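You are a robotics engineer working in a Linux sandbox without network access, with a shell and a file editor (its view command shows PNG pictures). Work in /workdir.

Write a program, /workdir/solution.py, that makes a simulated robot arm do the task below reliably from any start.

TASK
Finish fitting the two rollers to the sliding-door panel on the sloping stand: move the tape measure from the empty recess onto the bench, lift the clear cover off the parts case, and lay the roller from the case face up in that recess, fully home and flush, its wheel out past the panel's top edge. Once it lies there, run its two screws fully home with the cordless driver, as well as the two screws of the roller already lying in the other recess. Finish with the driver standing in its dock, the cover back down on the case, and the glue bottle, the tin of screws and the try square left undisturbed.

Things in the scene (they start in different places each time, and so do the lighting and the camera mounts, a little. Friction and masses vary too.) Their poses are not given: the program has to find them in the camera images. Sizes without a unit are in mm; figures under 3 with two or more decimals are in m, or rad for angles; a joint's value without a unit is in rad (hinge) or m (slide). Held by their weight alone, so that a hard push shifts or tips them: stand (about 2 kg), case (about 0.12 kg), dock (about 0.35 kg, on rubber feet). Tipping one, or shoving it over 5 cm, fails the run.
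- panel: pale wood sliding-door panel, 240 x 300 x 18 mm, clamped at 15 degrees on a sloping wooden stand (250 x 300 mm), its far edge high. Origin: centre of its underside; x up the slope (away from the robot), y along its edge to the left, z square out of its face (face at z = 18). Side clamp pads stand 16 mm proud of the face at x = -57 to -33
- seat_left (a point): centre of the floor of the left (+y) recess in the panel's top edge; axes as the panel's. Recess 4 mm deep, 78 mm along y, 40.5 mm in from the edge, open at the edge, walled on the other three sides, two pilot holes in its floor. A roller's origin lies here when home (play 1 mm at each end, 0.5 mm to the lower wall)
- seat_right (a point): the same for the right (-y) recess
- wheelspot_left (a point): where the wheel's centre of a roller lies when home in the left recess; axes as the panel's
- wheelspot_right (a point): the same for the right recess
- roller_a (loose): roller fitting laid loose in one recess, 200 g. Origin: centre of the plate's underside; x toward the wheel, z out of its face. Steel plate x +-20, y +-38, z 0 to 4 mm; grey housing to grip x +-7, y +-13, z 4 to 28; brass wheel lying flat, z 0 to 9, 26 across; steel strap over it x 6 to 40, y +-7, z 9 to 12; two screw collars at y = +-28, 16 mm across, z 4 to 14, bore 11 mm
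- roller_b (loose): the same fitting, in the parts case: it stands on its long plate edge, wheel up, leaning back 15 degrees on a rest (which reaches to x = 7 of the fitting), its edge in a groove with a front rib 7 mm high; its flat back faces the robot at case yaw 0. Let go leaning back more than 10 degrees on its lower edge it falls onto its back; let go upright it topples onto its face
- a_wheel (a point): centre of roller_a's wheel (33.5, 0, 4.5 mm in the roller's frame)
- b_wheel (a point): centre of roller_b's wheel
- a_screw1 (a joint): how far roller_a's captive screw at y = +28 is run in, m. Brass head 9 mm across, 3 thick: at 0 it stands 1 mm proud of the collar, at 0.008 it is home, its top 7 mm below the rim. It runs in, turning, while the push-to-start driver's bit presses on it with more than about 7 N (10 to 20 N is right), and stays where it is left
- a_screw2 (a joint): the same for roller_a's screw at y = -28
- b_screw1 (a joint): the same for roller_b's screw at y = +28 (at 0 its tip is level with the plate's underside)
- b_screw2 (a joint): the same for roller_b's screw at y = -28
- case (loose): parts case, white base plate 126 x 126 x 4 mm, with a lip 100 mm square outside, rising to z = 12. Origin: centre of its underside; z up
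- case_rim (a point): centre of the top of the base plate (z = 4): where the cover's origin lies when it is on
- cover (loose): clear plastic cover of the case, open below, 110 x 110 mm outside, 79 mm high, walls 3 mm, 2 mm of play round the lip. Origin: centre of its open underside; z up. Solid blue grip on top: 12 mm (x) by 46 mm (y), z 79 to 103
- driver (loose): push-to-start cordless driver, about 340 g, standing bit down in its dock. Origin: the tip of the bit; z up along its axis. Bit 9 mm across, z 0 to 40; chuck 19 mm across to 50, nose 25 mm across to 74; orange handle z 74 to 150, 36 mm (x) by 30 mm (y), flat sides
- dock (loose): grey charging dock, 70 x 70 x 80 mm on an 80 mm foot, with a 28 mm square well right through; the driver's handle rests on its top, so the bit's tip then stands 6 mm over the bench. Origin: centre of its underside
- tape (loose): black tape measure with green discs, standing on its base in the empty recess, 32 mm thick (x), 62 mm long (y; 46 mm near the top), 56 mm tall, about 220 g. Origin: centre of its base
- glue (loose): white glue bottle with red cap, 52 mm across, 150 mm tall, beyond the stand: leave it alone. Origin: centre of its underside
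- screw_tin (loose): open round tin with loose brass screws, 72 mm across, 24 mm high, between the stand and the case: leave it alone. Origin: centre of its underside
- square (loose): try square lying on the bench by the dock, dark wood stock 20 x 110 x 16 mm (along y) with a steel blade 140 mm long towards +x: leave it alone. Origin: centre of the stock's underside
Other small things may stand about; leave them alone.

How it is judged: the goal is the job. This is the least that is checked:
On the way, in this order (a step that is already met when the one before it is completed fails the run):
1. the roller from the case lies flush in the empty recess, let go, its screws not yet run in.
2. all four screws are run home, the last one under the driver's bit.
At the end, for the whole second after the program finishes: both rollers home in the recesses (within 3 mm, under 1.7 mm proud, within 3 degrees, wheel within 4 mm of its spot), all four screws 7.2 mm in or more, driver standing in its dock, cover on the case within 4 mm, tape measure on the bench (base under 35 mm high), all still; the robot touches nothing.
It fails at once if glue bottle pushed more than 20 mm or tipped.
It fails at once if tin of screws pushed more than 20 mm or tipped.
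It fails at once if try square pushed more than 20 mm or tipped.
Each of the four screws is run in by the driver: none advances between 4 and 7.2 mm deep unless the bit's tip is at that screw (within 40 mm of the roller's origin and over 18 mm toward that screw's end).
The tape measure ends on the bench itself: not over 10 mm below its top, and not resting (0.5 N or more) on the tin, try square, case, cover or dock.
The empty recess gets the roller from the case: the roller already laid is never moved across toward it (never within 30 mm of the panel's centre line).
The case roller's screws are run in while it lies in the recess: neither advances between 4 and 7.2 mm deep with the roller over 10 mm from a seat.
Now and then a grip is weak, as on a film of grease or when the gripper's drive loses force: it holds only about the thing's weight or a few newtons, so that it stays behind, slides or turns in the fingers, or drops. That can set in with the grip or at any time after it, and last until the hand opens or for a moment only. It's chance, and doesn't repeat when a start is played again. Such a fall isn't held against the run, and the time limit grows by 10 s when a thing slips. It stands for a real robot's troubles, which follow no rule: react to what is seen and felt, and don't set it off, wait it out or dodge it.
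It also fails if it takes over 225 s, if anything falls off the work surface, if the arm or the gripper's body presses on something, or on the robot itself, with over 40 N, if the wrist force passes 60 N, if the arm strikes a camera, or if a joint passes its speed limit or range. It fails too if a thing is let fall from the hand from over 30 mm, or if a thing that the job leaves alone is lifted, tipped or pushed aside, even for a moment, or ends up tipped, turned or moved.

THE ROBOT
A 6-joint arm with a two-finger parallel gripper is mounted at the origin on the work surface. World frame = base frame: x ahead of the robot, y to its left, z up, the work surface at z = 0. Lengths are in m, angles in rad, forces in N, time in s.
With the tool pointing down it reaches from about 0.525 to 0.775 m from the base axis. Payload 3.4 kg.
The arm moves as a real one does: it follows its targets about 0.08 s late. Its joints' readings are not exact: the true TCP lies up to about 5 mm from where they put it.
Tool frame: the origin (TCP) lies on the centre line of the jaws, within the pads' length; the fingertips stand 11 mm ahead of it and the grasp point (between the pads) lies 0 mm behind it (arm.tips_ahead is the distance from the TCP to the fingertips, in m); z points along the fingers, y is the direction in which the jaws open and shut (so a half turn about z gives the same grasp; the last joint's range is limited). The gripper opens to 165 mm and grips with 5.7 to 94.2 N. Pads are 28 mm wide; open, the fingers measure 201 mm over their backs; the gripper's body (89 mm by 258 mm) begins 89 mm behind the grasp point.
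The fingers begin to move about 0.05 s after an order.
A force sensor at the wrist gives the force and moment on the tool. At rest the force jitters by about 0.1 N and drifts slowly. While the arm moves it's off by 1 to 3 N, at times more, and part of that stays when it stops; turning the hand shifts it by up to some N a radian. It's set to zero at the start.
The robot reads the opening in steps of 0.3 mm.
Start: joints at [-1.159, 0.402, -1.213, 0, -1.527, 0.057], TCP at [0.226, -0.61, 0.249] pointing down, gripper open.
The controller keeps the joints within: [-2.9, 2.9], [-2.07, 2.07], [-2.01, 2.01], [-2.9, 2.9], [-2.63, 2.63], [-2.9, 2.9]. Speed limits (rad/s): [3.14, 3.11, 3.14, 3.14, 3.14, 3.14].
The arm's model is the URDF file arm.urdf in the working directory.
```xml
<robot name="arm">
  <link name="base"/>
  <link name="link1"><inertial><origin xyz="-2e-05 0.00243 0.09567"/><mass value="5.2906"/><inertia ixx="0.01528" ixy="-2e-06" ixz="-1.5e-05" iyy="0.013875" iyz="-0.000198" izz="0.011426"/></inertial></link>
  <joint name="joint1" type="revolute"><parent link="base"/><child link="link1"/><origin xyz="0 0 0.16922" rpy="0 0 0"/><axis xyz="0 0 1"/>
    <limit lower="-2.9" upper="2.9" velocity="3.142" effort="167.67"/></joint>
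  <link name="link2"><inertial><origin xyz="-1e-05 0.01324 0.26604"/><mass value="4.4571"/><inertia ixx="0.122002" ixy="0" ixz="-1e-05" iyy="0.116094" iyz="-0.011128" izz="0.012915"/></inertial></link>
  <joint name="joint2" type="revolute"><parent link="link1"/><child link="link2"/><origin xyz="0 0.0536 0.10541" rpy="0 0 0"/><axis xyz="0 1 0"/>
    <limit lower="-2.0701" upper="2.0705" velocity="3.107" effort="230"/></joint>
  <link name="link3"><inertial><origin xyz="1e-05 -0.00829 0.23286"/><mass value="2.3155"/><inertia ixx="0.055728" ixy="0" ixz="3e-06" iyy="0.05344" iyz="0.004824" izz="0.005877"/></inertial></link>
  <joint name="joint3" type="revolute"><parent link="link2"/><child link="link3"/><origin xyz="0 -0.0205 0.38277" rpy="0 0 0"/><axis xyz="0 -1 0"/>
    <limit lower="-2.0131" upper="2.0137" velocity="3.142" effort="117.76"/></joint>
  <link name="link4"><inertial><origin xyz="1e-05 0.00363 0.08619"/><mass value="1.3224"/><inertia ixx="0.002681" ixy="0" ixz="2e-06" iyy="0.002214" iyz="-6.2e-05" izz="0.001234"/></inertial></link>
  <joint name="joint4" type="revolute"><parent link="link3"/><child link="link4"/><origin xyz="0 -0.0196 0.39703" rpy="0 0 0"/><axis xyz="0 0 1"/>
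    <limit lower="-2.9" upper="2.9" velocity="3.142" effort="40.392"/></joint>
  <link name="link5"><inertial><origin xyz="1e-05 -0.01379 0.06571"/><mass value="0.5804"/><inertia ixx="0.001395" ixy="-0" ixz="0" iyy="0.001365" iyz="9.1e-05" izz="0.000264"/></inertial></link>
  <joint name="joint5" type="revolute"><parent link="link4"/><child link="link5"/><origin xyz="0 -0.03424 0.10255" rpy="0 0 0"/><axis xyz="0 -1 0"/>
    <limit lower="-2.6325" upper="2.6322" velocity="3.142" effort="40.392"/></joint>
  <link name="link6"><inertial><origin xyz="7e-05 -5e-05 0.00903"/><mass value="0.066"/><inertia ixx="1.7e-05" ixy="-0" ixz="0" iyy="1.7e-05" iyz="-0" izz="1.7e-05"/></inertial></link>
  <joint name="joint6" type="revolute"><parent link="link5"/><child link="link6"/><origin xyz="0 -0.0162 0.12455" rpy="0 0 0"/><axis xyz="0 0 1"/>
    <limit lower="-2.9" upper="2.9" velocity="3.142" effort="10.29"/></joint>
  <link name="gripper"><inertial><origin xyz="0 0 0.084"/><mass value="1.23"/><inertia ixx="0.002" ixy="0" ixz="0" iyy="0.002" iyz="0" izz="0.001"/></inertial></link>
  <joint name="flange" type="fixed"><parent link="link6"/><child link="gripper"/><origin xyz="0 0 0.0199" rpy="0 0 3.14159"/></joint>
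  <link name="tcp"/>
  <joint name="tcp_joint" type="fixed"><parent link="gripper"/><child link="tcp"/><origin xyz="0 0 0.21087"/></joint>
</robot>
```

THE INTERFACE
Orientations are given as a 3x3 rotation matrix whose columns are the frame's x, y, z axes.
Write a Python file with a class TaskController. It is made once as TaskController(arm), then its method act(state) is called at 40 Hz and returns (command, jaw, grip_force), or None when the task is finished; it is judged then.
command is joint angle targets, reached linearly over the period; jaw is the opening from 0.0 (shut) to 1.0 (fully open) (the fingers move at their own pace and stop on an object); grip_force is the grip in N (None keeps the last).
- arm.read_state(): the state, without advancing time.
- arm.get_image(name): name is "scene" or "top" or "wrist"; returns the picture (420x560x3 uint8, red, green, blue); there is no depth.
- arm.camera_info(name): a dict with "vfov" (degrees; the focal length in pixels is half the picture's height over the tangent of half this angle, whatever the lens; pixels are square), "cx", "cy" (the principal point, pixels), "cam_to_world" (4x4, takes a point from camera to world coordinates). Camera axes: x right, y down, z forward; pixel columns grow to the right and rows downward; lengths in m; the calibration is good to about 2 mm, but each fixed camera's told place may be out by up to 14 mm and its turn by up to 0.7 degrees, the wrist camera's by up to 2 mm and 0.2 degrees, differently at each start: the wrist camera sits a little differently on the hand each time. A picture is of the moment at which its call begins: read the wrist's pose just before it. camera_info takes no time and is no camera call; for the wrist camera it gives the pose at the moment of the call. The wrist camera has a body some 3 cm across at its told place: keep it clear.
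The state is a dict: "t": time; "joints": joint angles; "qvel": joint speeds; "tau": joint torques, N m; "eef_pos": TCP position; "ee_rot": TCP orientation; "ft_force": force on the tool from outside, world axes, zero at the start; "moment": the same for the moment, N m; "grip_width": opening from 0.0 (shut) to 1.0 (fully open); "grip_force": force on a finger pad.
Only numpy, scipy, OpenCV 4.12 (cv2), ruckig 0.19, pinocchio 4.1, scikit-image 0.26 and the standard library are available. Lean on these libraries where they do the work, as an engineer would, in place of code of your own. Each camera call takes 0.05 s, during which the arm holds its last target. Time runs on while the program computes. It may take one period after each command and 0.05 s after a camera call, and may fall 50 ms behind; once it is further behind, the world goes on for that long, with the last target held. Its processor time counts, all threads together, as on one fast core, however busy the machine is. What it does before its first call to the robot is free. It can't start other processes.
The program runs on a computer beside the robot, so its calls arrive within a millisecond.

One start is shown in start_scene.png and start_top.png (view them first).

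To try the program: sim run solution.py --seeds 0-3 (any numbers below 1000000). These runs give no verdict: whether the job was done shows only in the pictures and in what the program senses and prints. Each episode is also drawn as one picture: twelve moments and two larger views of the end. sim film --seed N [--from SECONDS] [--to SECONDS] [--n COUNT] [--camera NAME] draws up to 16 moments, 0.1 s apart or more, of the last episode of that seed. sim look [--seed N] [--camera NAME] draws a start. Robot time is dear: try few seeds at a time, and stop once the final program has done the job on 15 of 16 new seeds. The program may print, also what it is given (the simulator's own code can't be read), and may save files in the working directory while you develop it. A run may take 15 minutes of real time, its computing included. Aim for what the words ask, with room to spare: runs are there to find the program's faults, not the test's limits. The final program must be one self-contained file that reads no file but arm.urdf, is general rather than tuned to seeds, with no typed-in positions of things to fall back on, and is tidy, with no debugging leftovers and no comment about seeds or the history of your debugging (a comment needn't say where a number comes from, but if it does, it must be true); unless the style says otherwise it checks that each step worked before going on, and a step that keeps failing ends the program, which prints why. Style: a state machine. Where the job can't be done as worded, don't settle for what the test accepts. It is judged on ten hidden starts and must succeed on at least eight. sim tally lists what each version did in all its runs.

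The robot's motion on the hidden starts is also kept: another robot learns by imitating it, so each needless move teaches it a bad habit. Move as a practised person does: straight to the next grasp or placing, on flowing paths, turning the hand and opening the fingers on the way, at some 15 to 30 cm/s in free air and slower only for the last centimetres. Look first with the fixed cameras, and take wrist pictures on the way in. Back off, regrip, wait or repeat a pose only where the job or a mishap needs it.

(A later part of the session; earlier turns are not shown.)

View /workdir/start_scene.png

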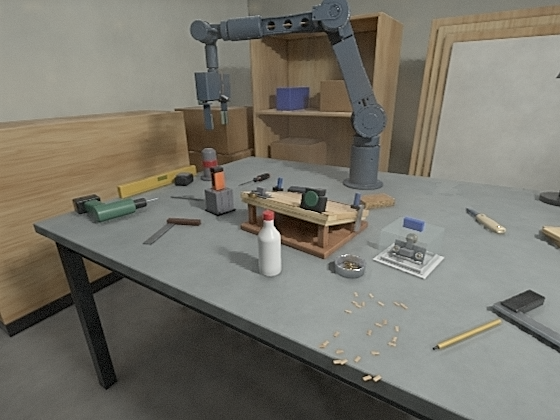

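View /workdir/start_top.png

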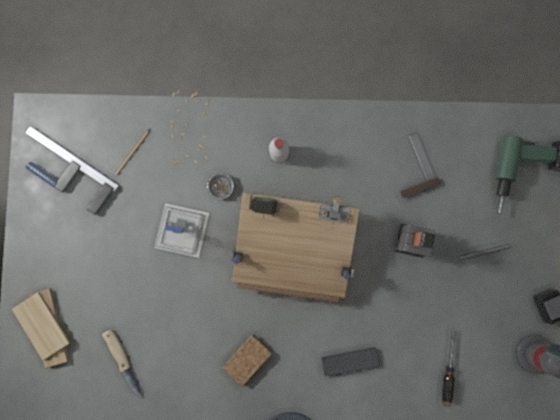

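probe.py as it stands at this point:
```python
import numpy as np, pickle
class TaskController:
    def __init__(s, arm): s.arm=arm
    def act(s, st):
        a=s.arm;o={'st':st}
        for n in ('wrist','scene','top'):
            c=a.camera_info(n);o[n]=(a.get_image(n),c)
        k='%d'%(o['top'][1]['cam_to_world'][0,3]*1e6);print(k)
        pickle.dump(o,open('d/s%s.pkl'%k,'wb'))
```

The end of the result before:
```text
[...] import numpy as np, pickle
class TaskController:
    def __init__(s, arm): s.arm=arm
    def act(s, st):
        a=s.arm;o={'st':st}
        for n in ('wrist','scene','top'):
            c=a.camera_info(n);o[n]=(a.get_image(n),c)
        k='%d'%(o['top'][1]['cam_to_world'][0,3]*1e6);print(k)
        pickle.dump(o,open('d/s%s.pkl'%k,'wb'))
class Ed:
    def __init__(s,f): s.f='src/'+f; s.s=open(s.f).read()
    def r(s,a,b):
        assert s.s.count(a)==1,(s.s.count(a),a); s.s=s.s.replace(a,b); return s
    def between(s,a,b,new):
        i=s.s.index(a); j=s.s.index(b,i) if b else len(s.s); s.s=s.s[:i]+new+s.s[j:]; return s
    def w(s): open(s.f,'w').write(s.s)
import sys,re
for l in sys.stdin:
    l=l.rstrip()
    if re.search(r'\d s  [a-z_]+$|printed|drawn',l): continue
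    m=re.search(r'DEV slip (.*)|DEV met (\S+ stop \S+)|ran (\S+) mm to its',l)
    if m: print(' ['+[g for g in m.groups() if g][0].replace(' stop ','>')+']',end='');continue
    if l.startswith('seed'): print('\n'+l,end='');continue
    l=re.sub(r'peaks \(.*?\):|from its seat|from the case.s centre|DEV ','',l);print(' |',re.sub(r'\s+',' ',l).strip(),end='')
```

```bash
cd /workdir; sed -n 298,345p src/f_task.py; cat src/c_vision.py src/b_servo.py; cat rev.py; ls d; sim --help
```

```bash
cd /workdir; cat > t3.py <<'E'
from rev import *
v=pickle.load(open('d/r538605.pkl','rb'))[0][0]
top=View(v[1],v[2],np.eye(4)); r,g,b=tints(top)
m=cv2.applyColorMap(np.clip((r-b)*1000+100,0,255).astype(np.uint8),cv2.COLORMAP_JET)
cv2.imwrite('m.png',cv2.resize(np.hstack([v[1][...,::-1],m]),None,fx=1.6,fy=1.6))
E
python3 t3.py; time sim run probe.py --seeds 30-69 | tail -5
```

View /workdir/m.png

```text
        in_dock, on_bench = inverse(self.dock) @ driver.pose, at_height(self.dock, self.case[2, 3] / MM)
        view.screens.append((HANDLE, driver.pose))
        self.dock = fit(view, "dock", DOCK, turned(on_bench, range(-6, 7, 3)), 15, (5, 5, 0, 0, 0, 3))
        view.screens.pop()
        driver.pose = fit(view, "driver", HANDLE, turned(self.dock @ in_dock, range(-12, 13, 4)), 5,
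                          (2, 2, 0, 0, 0, 3))
        self.spots[driver] = driver.pose
        grasp = driver.pose @ DRIVER_GRASP
        self.retake = self.take_driver
        yield from robot.take(driver, DRIVER_GRASP, 30, offset(z=70) @ grasp, speed=0.15)
        self.as_gripped = driver_slip(robot.look(), robot.hand)
        robot.way_out = [(offset(z=30) @ grasp, 0.12), (offset(z=170) @ grasp, robot.FAST)]
        return self.drive_screw

    def see_held_driver(self, view):
        """Allow for any slip since the driver was taken from the dock; True if it is still fit to use."""
        slide, pitch = driver_slip(view, self.robot.hand) - self.as_gripped
        if abs(slide) > 2.5 or abs(pitch) > 1.5:
            self.say(f"  the driver has slipped {slide:.1f} mm and {pitch:.1f} degrees")
            self.driver.held = slipped_by(slide, pitch) @ inverse(DRIVER_GRASP)
        else:
            self.driver.held = inverse(DRIVER_GRASP)
        self.say(f"DEV slip {slide:.1f} {pitch:.1f}")
        view.screens.append((DRIVER, self.robot.hand @ self.driver.held))
        return abs(slide) < 6 and abs(pitch) < 3 and not self.robot.grip_is_weak

    def drive_screw(self):
        robot, driver = self.robot, self.driver
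        side, y = self.screws[0]
        hover = 58 if robot.carried[0] < 20 else 38
        yield from robot.move(self.laid[side] @ offset(-4, y, hover) @ inverse(driver.held))
        yield from robot.wait(0.05)
        view = robot.look()
        if not self.see_held_driver(view):
            self.note_setback("holding the driver", "the driver is not firm in the fingers")
            robot.way_out = [(self.laid[side] @ offset(-4, y, 58) @ inverse(driver.held), 0.15)]
            return self.dock_driver
        self.laid[side] = fit(view, "roller", ROLLER, [self.laid[side]], 5, (3, 3, 0, 0, 0, 1))
        step = f"screw {5 - len(self.screws)}"
        nudge = ((0, 0), (1, 0), (-1, 0), (0, 1), (0, -1))[self.setbacks.get(step, 0)]
        head = self.laid[side] @ offset(0, y, 15) @ offset(*nudge)
        met, stopped = yield from self.press_screw(head)
        robot.way_out = [(head @ offset(z=23) @ inverse(driver.held), 0.1)]
        if self.head_level is None:
            self.head_level = met
        if stopped is None:
            self.note_setback("holding the driver", "the driver slides in the fingers")
            return self.dock_driver


# ---------------------------------------------------------------- edge models (sizes in mm)

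class Model:
    """Points along a thing's edges, and the boxes that can hide them."""

    def __init__(self, step=2.0):
        self.step = step
        self.points, self.tangents = np.zeros((0, 3)), np.zeros((0, 3))
        self.solids = np.zeros((0, 2, 3))

    def _edge(self, points, tangents):
        self.points = np.vstack([self.points, points * MM])
        self.tangents = np.vstack([self.tangents, np.broadcast_to(tangents, points.shape)])
        return self

    def line(self, *corners):
        corners = np.array(corners, float)
        for a, b in zip(corners, corners[1:]):
            length = np.linalg.norm(b - a)
            count = max(2, round(length / self.step))
            self._edge(a + np.outer((np.arange(count) + 0.5) / count, b - a), (b - a) / length)
        return self

    def rectangle(self, x, y, z):
        return self.line(*[(x[i], y[j], z) for i, j in ((0, 0), (0, 1), (1, 1), (1, 0), (0, 0))])

    def circle(self, centre, radius, u=EX, v=EY):
        angles = np.linspace(0, 2 * np.pi, max(20, round(6.3 * radius / self.step)), endpoint=False)[:, None]
        return self._edge(centre + radius * (np.cos(angles) * u + np.sin(angles) * v),
                          np.cos(angles) * v - np.sin(angles) * u)

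    def solid(self, x, y, z):
        self.solids = np.vstack([self.solids, np.array([x, y, z]).T[None] * MM])
        return self

    def wires(self, x, y, z):
        for a in x:
            for b in y:
                self.line((a, b, z[0]), (a, b, z[1]))
        return self.rectangle(x, y, z[0]).rectangle(x, y, z[1])

    def box(self, x, y, z):
        return self.wires(x, y, z).solid(x, y, z)

    def cylinder(self, x, y, z, radius):
        for angle in np.array([15, 45, 75]) * DEG:
            a, b = radius * np.cos(angle), radius * np.sin(angle)
            self.solid((x - a, x + a), (y - b, y + b), z)
        return self.circle((x, y, z[0]), radius).circle((x, y, z[1]), radius)

    def include(self, other, shift=(0, 0, 0)):
        self.solids = np.vstack([self.solids, other.solids + np.array(shift) * MM])
        return self._edge(other.points / MM + shift, other.tangents)

    def hides(self, points, eye):
        """Which of the points cannot be seen from the eye, all in the model's frame."""
        rays = (eye - points + 1e-12)[:, None]
        low = (self.solids[:, 0] + 0.15 * MM - points[:, None]) / rays
        high = (self.solids[:, 1] - 0.15 * MM - points[:, None]) / rays
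        enter, leave = np.minimum(low, high).max(2), np.maximum(low, high).min(2)
        return ((enter < leave) & (leave > 0) & (enter < 1)).any(1)


def hand_model(opening):
    model = Model().solid((-45.5, 45.5), (-130, 130), (-200, -130))
    for side in (-1, 1):
        pad = side * opening / 2
        model.solid((-16, 16), sorted((pad - side, pad + 19 * side)), (-130, 12.5))
        model.solid((-37, 37), sorted((pad + 8 * side, pad + 60 * side)), (-130, -105))
    return model


# ---------------------------------------------------------------- pictures

class View:
    """A picture, where it was taken from, and the things known to stand in the way."""

    def __init__(self, image, info, correction):
        self.image = image
        self.pose = np.array(info["cam_to_world"]) @ correction
        self.focal = image.shape[0] / 2 / np.tan(info["vfov"] * DEG / 2)
        self.centre = np.array([info["cx"], info["cy"]])
        self.size = np.array(image.shape[1::-1])
        self.smooth = cv2.GaussianBlur(image.astype(np.float32), (0, 0), 0.7)
        self.screens = []

    def project(self, points):
        local = apply(inverse(self.pose), points)
        return self.centre + self.focal * local[..., :2] / np.maximum(local[..., 2:], 0.01)

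    def onto_plane(self, pixels, plane):
        """The points of the plane z = 0 of a frame that are seen at the pixels."""
        flat = (np.asarray(pixels, float) - self.centre) / self.focal
        rays = flat @ self.pose[:3, :2].T + self.pose[:3, 2]
        reach = (plane[:3, 3] - self.pose[:3, 3]) @ plane[:3, 2] / (rays @ plane[:3, 2])
        return self.pose[:3, 3] + rays * np.asarray(reach)[..., None]

    def colours(self):
        """For a few paints, how surely (0 to 1) each pixel shows it; the picture's rim shows none."""
        red, green, blue = cv2.split(self.smooth)
        total = red + green + blue + 15
        redness, yellowness, lightness = (red - green) / total, (green - blue) / total, total / np.median(total)
        scores = {"orange": (redness - 0.02) / 0.06,
                  "brass": np.minimum(yellowness - 0.02, yellowness - redness + 0.02) / 0.03,
                  "blue": (-yellowness - redness - 0.04) / 0.06,
                  "steel": np.minimum((0.08 - redness - yellowness) / 0.04, np.maximum((1.5 - lightness) / 0.4, 0.5)),
                  "dark": np.maximum((0.72 - lightness) / 0.2, (-redness - 0.04) / 0.03)}
        return {name: np.pad(np.clip(score[1:-1, 1:-1], 0, 1), 1) for name, score in scores.items()}

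    def visible(self, model, T):
        eye, world = self.pose[:3, 3], apply(T, model.points)
        pixels = self.project(world)
        keep = ((pixels > 4) & (pixels < self.size - 5)).all(1)
        for other, pose in [(model, T)] + self.screens:
            back = inverse(pose)
            keep[keep] = ~other.hides(apply(back, world[keep]), apply(back, eye))
        # Edges that coincide in the picture count once.
        keep = np.flatnonzero(keep)[np.unique(pixels[keep] // 2 @ [1, 1000], return_index=True)[1]]
        return model.points[keep], model.tangents[keep]

    def _outline(self, points, tangents, T):
        pixels = self.project(apply(T, points))
        along = self.project(apply(T, points + 0.1 * MM * tangents)) - pixels
        along /= np.linalg.norm(along, axis=1, keepdims=True) + 1e-12
        return pixels, along[:, ::-1] * [-1, 1]

    def _edge_maps(self, low, high):
        """For eight directions, how clearly an edge runs through each pixel of a window."""
        window = cv2.warpAffine(self.smooth, np.array([[1.0, 0, -low[0]], [0, 1, -low[1]]]),
                                tuple(int(n) for n in high - low), flags=cv2.INTER_NEAREST,
                                borderMode=cv2.BORDER_REPLICATE)
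        gx, gy = cv2.Sobel(window, -1, 1, 0, scale=1 / 8), cv2.Sobel(window, -1, 0, 1, scale=1 / 8)
        xx, yy, xy = (cv2.transform(product, np.full((1, 3), 1 / 3)) for product in (gx * gx, gy * gy, gx * gy))
        power = xx + yy
        maps = []
        for angle in np.arange(8) * np.pi / 4:
            aligned = (xx - yy) * float(np.cos(angle)) + xy * float(2 * np.sin(angle))
            strength = np.maximum(2 * aligned - power, 0) / (power + 12)
            maps.append(cv2.GaussianBlur(strength, (0, 0), 1.2) - 0.5 * cv2.blur(strength, (13, 13)))
        return maps

    def search(self, model, guesses, reach, paints=()):
        """Slide each guessed pose over the picture by up to reach (m); (score, pose), best first.

        paints are (map of a colour, model points) pairs: those points must show that colour too.
        """
        outlines = [(T, *self._outline(*self.visible(model, T), T)) for T in guesses]
        outlines = [outline for outline in outlines if len(outline[1]) > 12]
        if not outlines:
            return [(0.0, guesses[0])]
        middle = apply(guesses[0], model.points.mean(0))
        r = int(reach * self.focal / np.linalg.norm(middle - self.pose[:3, 3])) + 1
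        every = np.vstack([pixels for _, pixels, _ in outlines])
        low, high = every.min(0).astype(int) - r - 8, every.max(0).astype(int) + r + 8
        maps, found = self._edge_maps(low, high), []
        for T, pixels, normals in outlines:
            bins = np.round(np.arctan2(normals[:, 1], normals[:, 0]) * 8 / np.pi).astype(int) % 8
            total = sum(maps[b][v - r:v + r + 1, u - r:u + r + 1]
                        for (u, v), b in zip(np.round(pixels - low).astype(int).tolist(), bins.tolist()))
            for colour, points in paints:
                total *= sum(cv2.getRectSubPix(colour, total.shape, pixel)
                             for pixel in np.clip(self.project(apply(T, points)), -r, self.size + r)) / len(points)
            _, best, _, where = cv2.minMaxLoc(total)
            middle = apply(T, model.points.mean(0))
            moved = self.onto_plane(self.project(middle) + where - r, frame(middle))
            found.append((best / len(model.points), frame(moved - middle) @ T))
        return sorted(found, key=lambda item: -item[0])

    def _nearest_edges(self, pixels, normals, reach):
        """Distance along each normal to the likeliest edge, and that edge's strength."""
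        steps = np.arange(-reach - 1, reach + 1.1, 0.5)
        spots = (pixels[:, None] + steps[:, None] * normals[:, None]).astype(np.float32)
        along = (normals[:, None, ::-1] * [-1, 1]).astype(np.float32)
        profile = sum(cv2.remap(self.smooth, spots + k * along, None, cv2.INTER_CUBIC,
                                borderMode=cv2.BORDER_REPLICATE) for k in (-1, 0, 1)) / 3
        slope = np.sqrt(((profile[:, 2:] - profile[:, :-2]) ** 2).mean(2))
        before, here, after = slope[:, :-2], slope[:, 1:-1], slope[:, 2:]
        merit = ((here >= before) & (here > after)) * here / (here + 8) * np.exp(-(steps[2:-2] / reach) ** 2)
        pick = np.arange(len(pixels)), merit.argmax(1)
        bend = np.minimum(before[pick] - 2 * here[pick] + after[pick], -1e-6)
        distance = steps[2:-2][pick[1]] + np.clip(0.25 * (before[pick] - after[pick]) / bend, -0.25, 0.25)
        return distance, here[pick] * (merit[pick] > 0)

    def refine(self, model, T, spread, reaches=(4, 3, 2.5, 2, 2)):
        """Pull a pose onto the picture's edges; returns (share of edges matched, pose).

        spread is how far the pose may be out along (mm) and about (degrees) its own axes.
        """
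        points, tangents = self.visible(model, T)
        if len(points) < 8:
            return 0.0, T
        stiffness = np.diag(1 / (np.maximum(spread, 1e-3) * np.repeat([MM, DEG], 3)) ** 2)
        moved = np.zeros(6)
        for reach in reaches:
            pixels, normals = self._outline(points, tangents, T)
            distance, strength = self._nearest_edges(pixels, normals, reach)
            slopes = np.stack([((self.project(apply(T, points + 1e-5 * axis)) - pixels) * normals).sum(1) / 1e-5
                               for axis in np.eye(3)], 1)
            J = np.hstack([slopes, np.cross(points, slopes)])
            step = np.zeros(6)
            for _ in range(3):
                weight = strength ** 2 / (strength ** 2 + 25) / (1 + ((distance - J @ step) / (0.3 * reach)) ** 2)
                step = np.linalg.solve(J.T * weight @ J + stiffness, J.T @ (weight * distance) - stiffness @ moved)
            T, moved = T @ frame(step[:3], rot(step[3:])), moved + step
        return float(np.mean((np.abs(distance - J @ step) < 0.9) & (strength > 3))), T


class Servo:
    """Offsets the joint targets so that the joints' dry friction does not spoil small moves.

    Each joint behaves as a spring with an integrator, working against friction. The
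    integrator's state is read from the joint torque and replaced by just the friction
    of the wanted direction. That also leaves the arm springy when it touches something.
    """

    STIFFNESS = np.array([2300, 3260, 1660, 550, 550, 400.0])       # N m / rad
    DAMPING = np.array([170, 240, 90, 14, 14, 4.0])                 # N m s / rad
    FRICTION = np.array([12.4, 17.6, 8.2, 3.15, 3.15, 0.68])        # N m
    INTEGRATOR_RATE = 4.0                                           # 1 / s
    GAIN = np.array([0.8, 0.7, 0.4, 0, 0, 0])
    DEAD_BAND = np.array([0.6, 0.6, 0.8, 2.5, 2.5, 1.5]) * 1e-3     # rad
    SLOW, CREEP = 0.06, 0.004                                       # rad / s

    def __init__(self, kinematics, q):
        self.kinematics = kinematics
        self.wanted, self.sent = [q] * 3, [q] * 3
        self.wanted_lagged, self.sent_lagged = q.copy(), q.copy()
        self.integral, self.direction, self.wrist_error = np.zeros(6), np.zeros(6), np.zeros(3)

    def _catch_up(self, periods):
        """Pass the past targets through the arm's lag."""
        for held in range(min(periods, 12)):
            if held:
                self.wanted, self.sent = self.wanted[1:] + self.wanted[-1:], self.sent[1:] + self.sent[-1:]
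            self.wanted_lagged = self.wanted_lagged / 2 + (self.wanted[0] + self.wanted[1]) / 4
            self.sent_lagged = self.sent_lagged / 2 + (self.sent[0] + self.sent[1]) / 4

    def command(self, target, state, periods, point, load):
        """Joint command for a target; load is the outside force to bear at the working point."""
        q, speed = state["joints"], state["qvel"]
        self._catch_up(periods)
        J = self.kinematics.point_jacobian(q, point)
        target_speed = (target - self.wanted[-1]) / PERIOD
        sent_speed = (self.sent[1] - self.sent_lagged) / 0.036
        torque = state["tau"] - self.kinematics.gravity(q) + J.T @ load - self.DAMPING * (0.7 * sent_speed - speed)
        integral = np.clip(torque / self.STIFFNESS - (self.sent_lagged - q), -0.012, 0.012)
        slow = np.maximum(np.abs(speed), np.abs(target_speed)) < self.SLOW
        self.integral += np.where(slow, 0.5, 0.08) * (integral - self.integral)
        on_its_way = slow * self.INTEGRATOR_RATE * PERIOD * (np.sum(self.sent, 0) - np.sum(self.wanted, 0))

        # The wrist's joints stick in coarser steps than the arm's, which make up for them.
        self.wrist_error += 0.15 * (np.clip(self.wanted_lagged - q, -0.003, 0.003)[3:] - self.wrist_error)
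        arm, wrist = J[:, :3], J[:, 3:]
        trim = np.r_[np.linalg.solve(arm.T @ arm + 0.01 * np.eye(3), arm.T @ wrist @ self.wrist_error), 0, 0, 0]

        error = self.wanted_lagged + trim - q
        self.direction = np.where(np.abs(target_speed) > self.CREEP, np.sign(target_speed),
                                  (self.direction + np.clip(error / self.DEAD_BAND, -1, 1)) / 2)
        command = (target + trim + self.direction * self.FRICTION / self.STIFFNESS - self.integral - on_its_way
                   + self.GAIN * np.clip(error, -0.002, 0.002))
        self.wanted, self.sent = self.wanted[1:] + [target], self.sent[1:] + [command]
        return command
import sys,pickle
from solution import *
from viz import *
from plot import plot
def load(key):
    views,fits,tr,msgs=pickle.load(open(f'd/r{key}.pkl','rb'));return views,fits,tr,msgs
def M(d): m=Model();m.__dict__.update(d);return m
def mkview(x):
    v=View(x[1],x[2],x[3]);v.H=frame(x[4]['eef_pos'],x[4]['ee_rot']);v.t=x[4]['t'];v.screens=[(hand_model(x[4]['grip_width']*165),v.H)];return v
if __name__=='__main__':
    views,fits,tr,msgs=load(sys.argv[1]);mode=sys.argv[2];A=sys.argv[3:]
    if mode=='f':
        ims=[]
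        for n,(i,name,m,G,(q,T),scr) in enumerate(fits):
            if A and str(n) not in A: continue
            v=mkview(views[i]);v.screens=[(M(a),b) for a,b in scr];print(n,'v%d t%.1f'%(i,v.t),name,round(q,2),show(T),'d',show(inverse(G)@T))
            ims.append(overlay(v,[(M(m),T)],640 if 0<len(A)<=9 else 384,12));cv2.putText(ims[-1],f'{n} {name}',(5,18),0,.6,(0,255,255),2)
        sheet(ims,n=3 if 0<len(A)<=9 else 5)
    if mode=='v': sheet([views[int(i)][1][:,:,::-1] for i in (A or range(len(views)))],n=3)
    if mode=='t':
        tr=[s for s in tr if not A or float(A[0])<=s['t']<=float(A[1])];g=lambda n:np.array([s[n] for s in tr]);k=Kinematics()
        E=np.array([(inverse(k.forward(s['lag'])@frame(s['point']))@k.forward(s['joints'])@frame(s['point']))[:3,3] for s in tr])
        plot(g('t'),[('z',np.c_[g('eef_pos')[:,2],g('coords')[:,2]]*1e3),('err tool mm',(E*1e3).clip(-3,3)),('F tool',[s['ee_rot'].T@(s['ft_force']-s['tare']) for s in tr]),('M tool',[s['ee_rot'].T@s['moment'] for s in tr]),('width, gf',np.c_[g('grip_width')*165,g('grip_force')]),('qvel',g('qvel'))])
ident.pkl
ident2.pkl
p0.pkl
r499255.pkl
r504470.pkl
r504470b.pkl
r504470x.pkl
r504470y.pkl
r507167.pkl
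r507771.pkl
r511223.pkl
r513666.pkl
r518578.pkl
r520433.pkl
r522913.pkl
r522913x.pkl
r522913y.pkl
r523997.pkl
r524055.pkl
r531494.pkl
r531871.pkl
r531871x.pkl
r531871y.pkl
r535012.pkl
r535012x.pkl
r535012y.pkl
r538605.pkl
r540220.pkl
r540400.pkl
r541206.pkl
r542035.pkl
r542207.pkl
r542795.pkl
r546037.pkl
r546179.pkl
s288548.pkl
s499255.pkl
s504470.pkl
s507167.pkl
s518578.pkl
s522913.pkl
s524055.pkl
s531871.pkl
s535012.pkl
s540400.pkl
s542207.pkl
s546037.pkl
survey.pkl
usage: sim [-h] {run,look,film,tally} ...

positional arguments:
  {run,look,film,tally}

options:
  -h, --help            show this help message and exit
```

```text
seed 69: ran (1.45 s)
  peaks (forces smoothed over 0.04 s; joint_speed as a share of its limit): {'wrist_N': 0.03, 'joint_speed': 0.0}
  printed:
    556340
40 run

real	2m1.396s
user	0m0.048s
sys	0m0.041s
```

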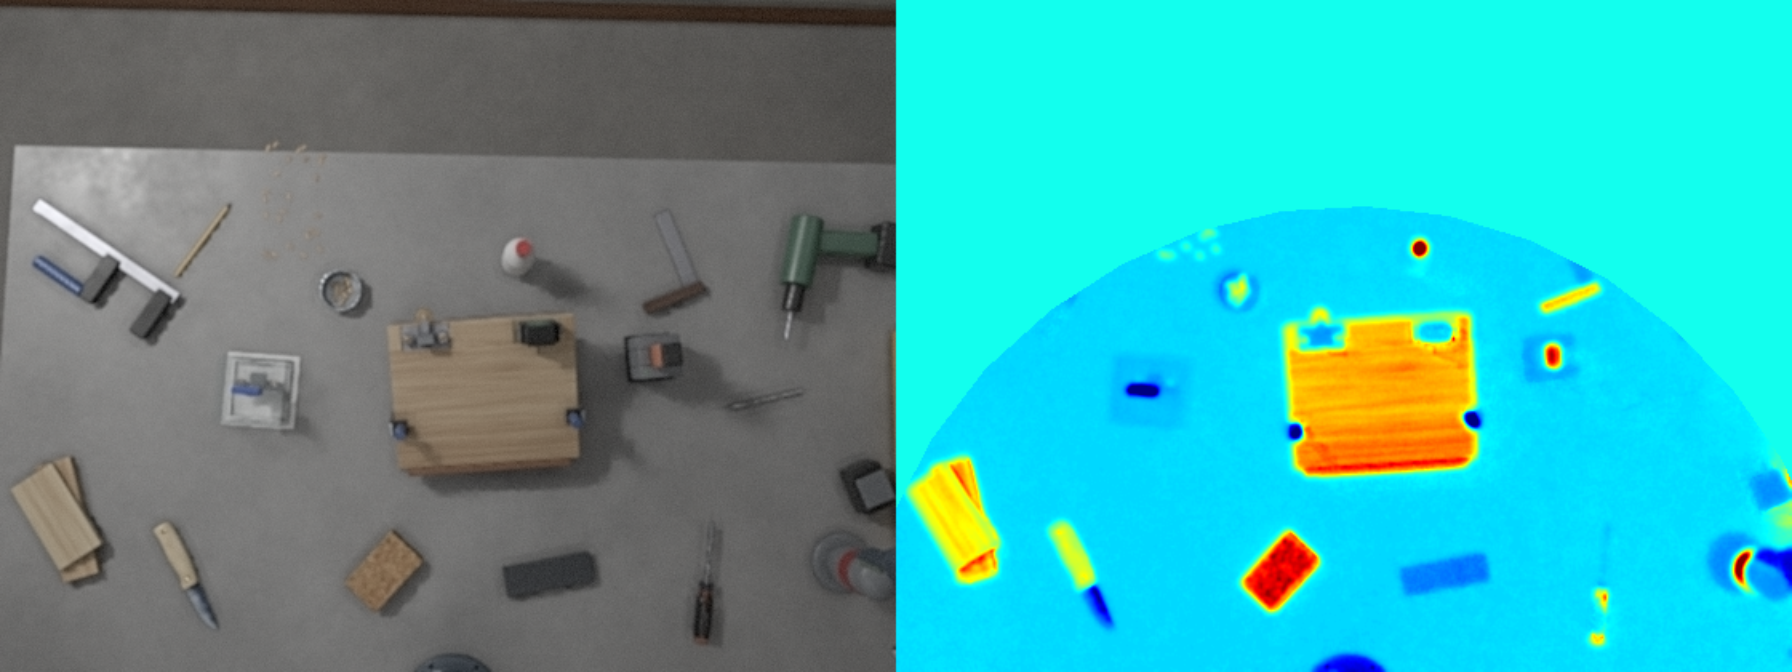

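```bash
cd /workdir; cat > t4.py <<'E'
from rev import *
import glob,re
def tops():
    for f in sorted(glob.glob('d/s[0-9]*.pkl')): yield f[3:-4],View(*pickle.load(open(f,'rb'))['top'],np.eye(4))
    for f in sorted(glob.glob('d/r*[0-9].pkl')):
        if not glob.glob('d/s'+f[3:]):
            v=pickle.load(open(f,'rb'))[0][0]; yield f[3:-4],View(v[1],v[2],np.eye(4))
if __name__=='__main__':
  for k,top in tops():
    r,g,b=tints(top); w=r-b
    lvl=np.sort(w[::2,::2].ravel())[-1500]
    try:
        P=find_panel(top,w>.55*lvl); a=len(blobs(w>.55*lvl,4000)[0])
        aside = silhouette(top, apply(P, PANEL.points * [1.15, 1.05, 1])) == 0
        C=find_by_colour(top, "case", aside & (-w > .7*lvl), 95, CLOSED_CASE);D=find_by_colour(top, "driver", aside & (r-g > .4*lvl) & (g > b), 120, FULL_DOCK)
        mc=silhouette(top,apply(C,COVER_GRIP.points))>0; md=silhouette(top,apply(D,HANDLE.points))>0
        R,G,B=top.smooth[md].T
        print(k,'lvl %.3f area %d blue %.2f orange %.2f cap %.2f'%(lvl,a,(-w)[mc].max()/lvl,(r-g)[md].max()/lvl,(r-g)[100:200,200:400].max()/lvl),np.count_nonzero(R-G>.05*(R+G+B)),int(np.median(top.smooth)),(P[:2,3]*1e3).round(),(C[:2,3]*1e3).round(),(D[:2,3]*1e3).round())
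    except Failure as e: print(k,lvl,e)
E
python3 t4.py | sort -k3
```

```text
538605 lvl 0.082 area 9802 blue 2.23 orange 1.35 cap 2.93 135 103 [643. -19.] [518. 355.] [ 594. -319.]
535387 lvl 0.084 area 10509 blue 1.68 orange 1.46 cap 2.46 134 109 [619. -24.] [528. 367.] [ 556. -340.]
523697 lvl 0.085 area 9727 blue 1.65 orange 1.55 cap 2.86 136 102 [630. -40.] [561. 313.] [ 564. -352.]
521184 lvl 0.086 area 10066 blue 1.59 orange 1.38 cap 2.63 134 109 [621. -41.] [510. 328.] [ 546. -338.]
516769 lvl 0.086 area 10119 blue 1.66 orange 1.16 cap 2.28 119 106 [625. -24.] [539. 351.] [ 554. -329.]
520433 lvl 0.088 area 9944 blue 1.71 orange 1.38 cap 2.32 128 110 [637. -18.] [569. 346.] [ 596. -329.]
540220 lvl 0.089 area 10062 blue 1.25 orange 1.33 cap 2.24 141 103 [653. -24.] [574. 381.] [ 592. -325.]
549574 lvl 0.089 area 9844 blue 1.62 orange 1.33 cap 2.31 141 110 [623. -38.] [571. 305.] [ 601. -366.]
542035 lvl 0.090 area 10026 blue 1.56 orange 1.40 cap 2.45 130 108 [629. -45.] [542. 322.] [ 555. -315.]
512188 lvl 0.090 area 10316 blue 1.65 orange 1.17 cap 2.25 136 105 [600. -15.] [557. 338.] [ 560. -334.]
556340 lvl 0.090 area 9956 blue 1.69 orange 1.20 cap 2.14 129 108 [632. -28.] [561. 358.] [ 572. -315.]
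534788 lvl 0.091 area 10191 blue 1.44 orange 1.22 cap 2.77 137 106 [609. -10.] [551. 367.] [ 595. -338.]
530182 lvl 0.091 area 10199 blue 1.45 orange 1.30 cap 2.24 124 101 [649.   1.] [587. 370.] [ 574. -332.]
530755 lvl 0.092 area 10225 blue 1.61 orange 1.16 cap 2.64 127 110 [633. -30.] [539. 322.] [ 595. -334.]
507771 lvl 0.092 area 10668 blue 1.77 orange 1.25 cap 2.64 153 111 [616. -52.] [521. 331.] [ 548. -362.]
538993 lvl 0.092 area 10834 blue 1.58 orange 1.22 cap 2.23 153 106 [613. -20.] [531. 296.] [ 576. -375.]
542207 lvl 0.093 area 10366 blue 1.46 orange 1.08 cap 2.30 120 107 [626. -51.] [566. 299.] [ 551. -358.]
518332 lvl 0.093 area 9995 blue 1.68 orange 1.30 cap 2.48 129 105 [643. -35.] [557. 362.] [ 592. -303.]
503485 lvl 0.094 area 10181 blue 1.72 orange 0.97 cap 2.40 116 103 [637.   3.] [560. 336.] [ 566. -308.]
537997 lvl 0.094 area 10355 blue 1.62 orange 1.20 cap 2.70 138 109 [631. -55.] [529. 363.] [ 569. -338.]
531494 lvl 0.094 area 9907 blue 2.09 orange 1.20 cap 2.52 121 105 [629. -21.] [569. 365.] [ 584. -306.]
541206 lvl 0.095 area 9868 blue 1.74 orange 1.05 cap 2.45 121 104 [612. -47.] [532. 312.] [ 579. -345.]
518578 lvl 0.096 area 10048 blue 1.75 orange 1.24 cap 2.50 132 107 [644. -17.] [537. 331.] [ 557. -309.]
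535574 lvl 0.096 area 10298 blue 1.61 orange 1.33 cap 2.61 141 103 [601. -18.] [533. 327.] [ 550. -371.]
548860 lvl 0.096 area 9766 blue 1.43 orange 1.29 cap 2.16 123 108 [634. -54.] [537. 334.] [ 587. -363.]
522985 lvl 0.097 area 10400 blue 1.78 orange 1.29 cap 2.71 147 109 [645. -16.] [568. 321.] [ 588. -339.]
536706 lvl 0.097 area 10530 blue 1.70 orange 1.18 cap 2.49 149 109 [611. -33.] [530. 370.] [ 605. -346.]
534372 lvl 0.097 area 9923 blue 1.60 orange 1.19 cap 2.49 126 108 [616. -26.] [506. 322.] [ 541. -328.]
524055 lvl 0.098 area 9895 blue 1.67 orange 1.14 cap 2.33 136 106 [661. -32.] [540. 312.] [ 601. -300.]
541586 lvl 0.098 area 9927 blue 1.54 orange 1.22 cap 2.36 144 108 [647. -37.] [568. 329.] [ 573. -332.]
519159 lvl 0.099 area 10121 blue 1.62 orange 1.13 cap 2.23 129 112 [639. -35.] [535. 359.] [ 588. -315.]
520154 lvl 0.099 area 9913 blue 1.65 orange 1.06 cap 2.05 139 107 [647. -35.] [582. 339.] [ 568. -314.]
504470 lvl 0.099 area 9961 blue 1.76 orange 0.92 cap 2.17 102 108 [620.  29.] [542. 344.] [ 551. -311.]
538578 lvl 0.100 area 10351 blue 1.38 orange 1.17 cap 2.37 131 103 [607. -46.] [540. 341.] [ 572. -366.]
538398 lvl 0.100 area 10363 blue 1.73 orange 1.13 cap 2.48 137 115 [661. -27.] [564. 356.] [ 598. -306.]
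541799 lvl 0.100 area 10539 blue 1.65 orange 1.03 cap 2.56 121 102 [631. -49.] [568. 328.] [ 595. -325.]
517029 lvl 0.101 area 10329 blue 1.50 orange 1.26 cap 2.28 144 108 [606. -39.] [546. 351.] [ 569. -358.]
539965 lvl 0.101 area 10352 blue 1.43 orange 1.20 cap 2.40 141 103 [620. -34.] [555. 361.] [ 602. -352.]
539368 lvl 0.101 area 10440 blue 1.67 orange 1.07 cap 2.25 120 109 [622. -33.] [523. 314.] [ 545. -309.]
520133 lvl 0.101 area 10493 blue 1.52 orange 1.31 cap 2.33 139 108 [642. -33.] [583. 337.] [ 563. -334.]
523979 lvl 0.101 area 9853 blue 1.62 orange 1.36 cap 2.42 136 105 [664. -59.] [597. 352.] [ 587. -322.]
513666 lvl 0.101 area 9935 blue 1.74 orange 1.20 cap 2.40 120 108 [624. -53.] [554. 303.] [ 552. -341.]
553613 lvl 0.102 area 10123 blue 1.38 orange 1.19 cap 2.31 132 114 [637. -54.] [552. 297.] [ 596. -352.]
520435 lvl 0.102 area 10260 blue 1.64 orange 0.99 cap 2.16 114 111 [636. -23.] [535. 306.] [ 569. -338.]
545261 lvl 0.102 area 10350 blue 1.49 orange 1.20 cap 2.26 124 105 [651. -11.] [580. 356.] [ 561. -317.]
546037 lvl 0.102 area 9649 blue 1.43 orange 1.19 cap 2.11 134 105 [649. -58.] [541. 344.] [ 589. -339.]
523997 lvl 0.104 area 9933 blue 1.59 orange 1.03 cap 2.36 122 112 [618.  -1.] [557. 322.] [ 594. -296.]
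288548 lvl 0.104 area 9944 blue 1.57 orange 1.02 cap 2.37 122 112 [618.  -1.] [557. 322.] [ 595. -297.]
526180 lvl 0.104 area 9947 blue 1.55 orange 1.09 cap 2.20 127 106 [651. -61.] [554. 345.] [ 594. -362.]
535012 lvl 0.105 area 10074 blue 1.39 orange 1.12 cap 2.21 138 106 [608. -56.] [552. 321.] [ 601. -356.]
533536 lvl 0.105 area 10447 blue 1.46 orange 1.15 cap 2.19 134 105 [629. -10.] [531. 311.] [ 553. -333.]
499255 lvl 0.106 area 10128 blue 1.67 orange 0.94 cap 2.32 131 107 [634. -16.] [536. 316.] [ 553. -328.]
522913 lvl 0.106 area 10181 blue 1.47 orange 1.08 cap 2.25 133 105 [627. -53.] [542. 336.] [ 585. -310.]
518211 lvl 0.106 area 9604 blue 1.56 orange 1.10 cap 1.97 133 106 [629. -12.] [542. 312.] [ 555. -353.]
542795 lvl 0.106 area 9902 blue 1.31 orange 1.04 cap 2.24 118 104 [659.  -6.] [583. 321.] [ 600. -298.]
546179 lvl 0.107 area 10021 blue 1.08 orange 1.20 cap 2.16 129 103 [635.  -3.] [555. 342.] [ 564. -303.]
521845 lvl 0.108 area 10114 blue 1.25 orange 1.05 cap 2.29 123 112 [625. -14.] [564. 333.] [ 598. -318.]
531871 lvl 0.108 area 10344 blue 1.33 orange 1.09 cap 2.32 121 113 [641. -58.] [531. 361.] [ 556. -322.]
507167 lvl 0.108 area 9896 blue 1.38 orange 1.15 cap 2.26 132 104 [641. -40.] [543. 332.] [ 584. -317.]
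511223 lvl 0.109 area 9915 blue 1.56 orange 1.18 cap 2.09 122 108 [593. -46.] [533. 344.] [ 542. -331.]
539838 lvl 0.109 area 9923 blue 1.34 orange 1.09 cap 2.09 133 107 [648. -68.] [566. 348.] [ 582. -349.]
540400 lvl 0.110 area 10186 blue 1.24 orange 1.09 cap 2.35 132 109 [619.   0.] [539. 310.] [ 552. -348.]
521550 lvl 0.111 area 10308 blue 1.55 orange 1.00 cap 2.13 126 106 [631. -23.] [563. 302.] [ 550. -322.]
522164 lvl 0.111 area 10322 blue 1.17 orange 1.17 cap 2.02 137 106 [622. -22.] [561. 328.] [ 564. -357.]
```

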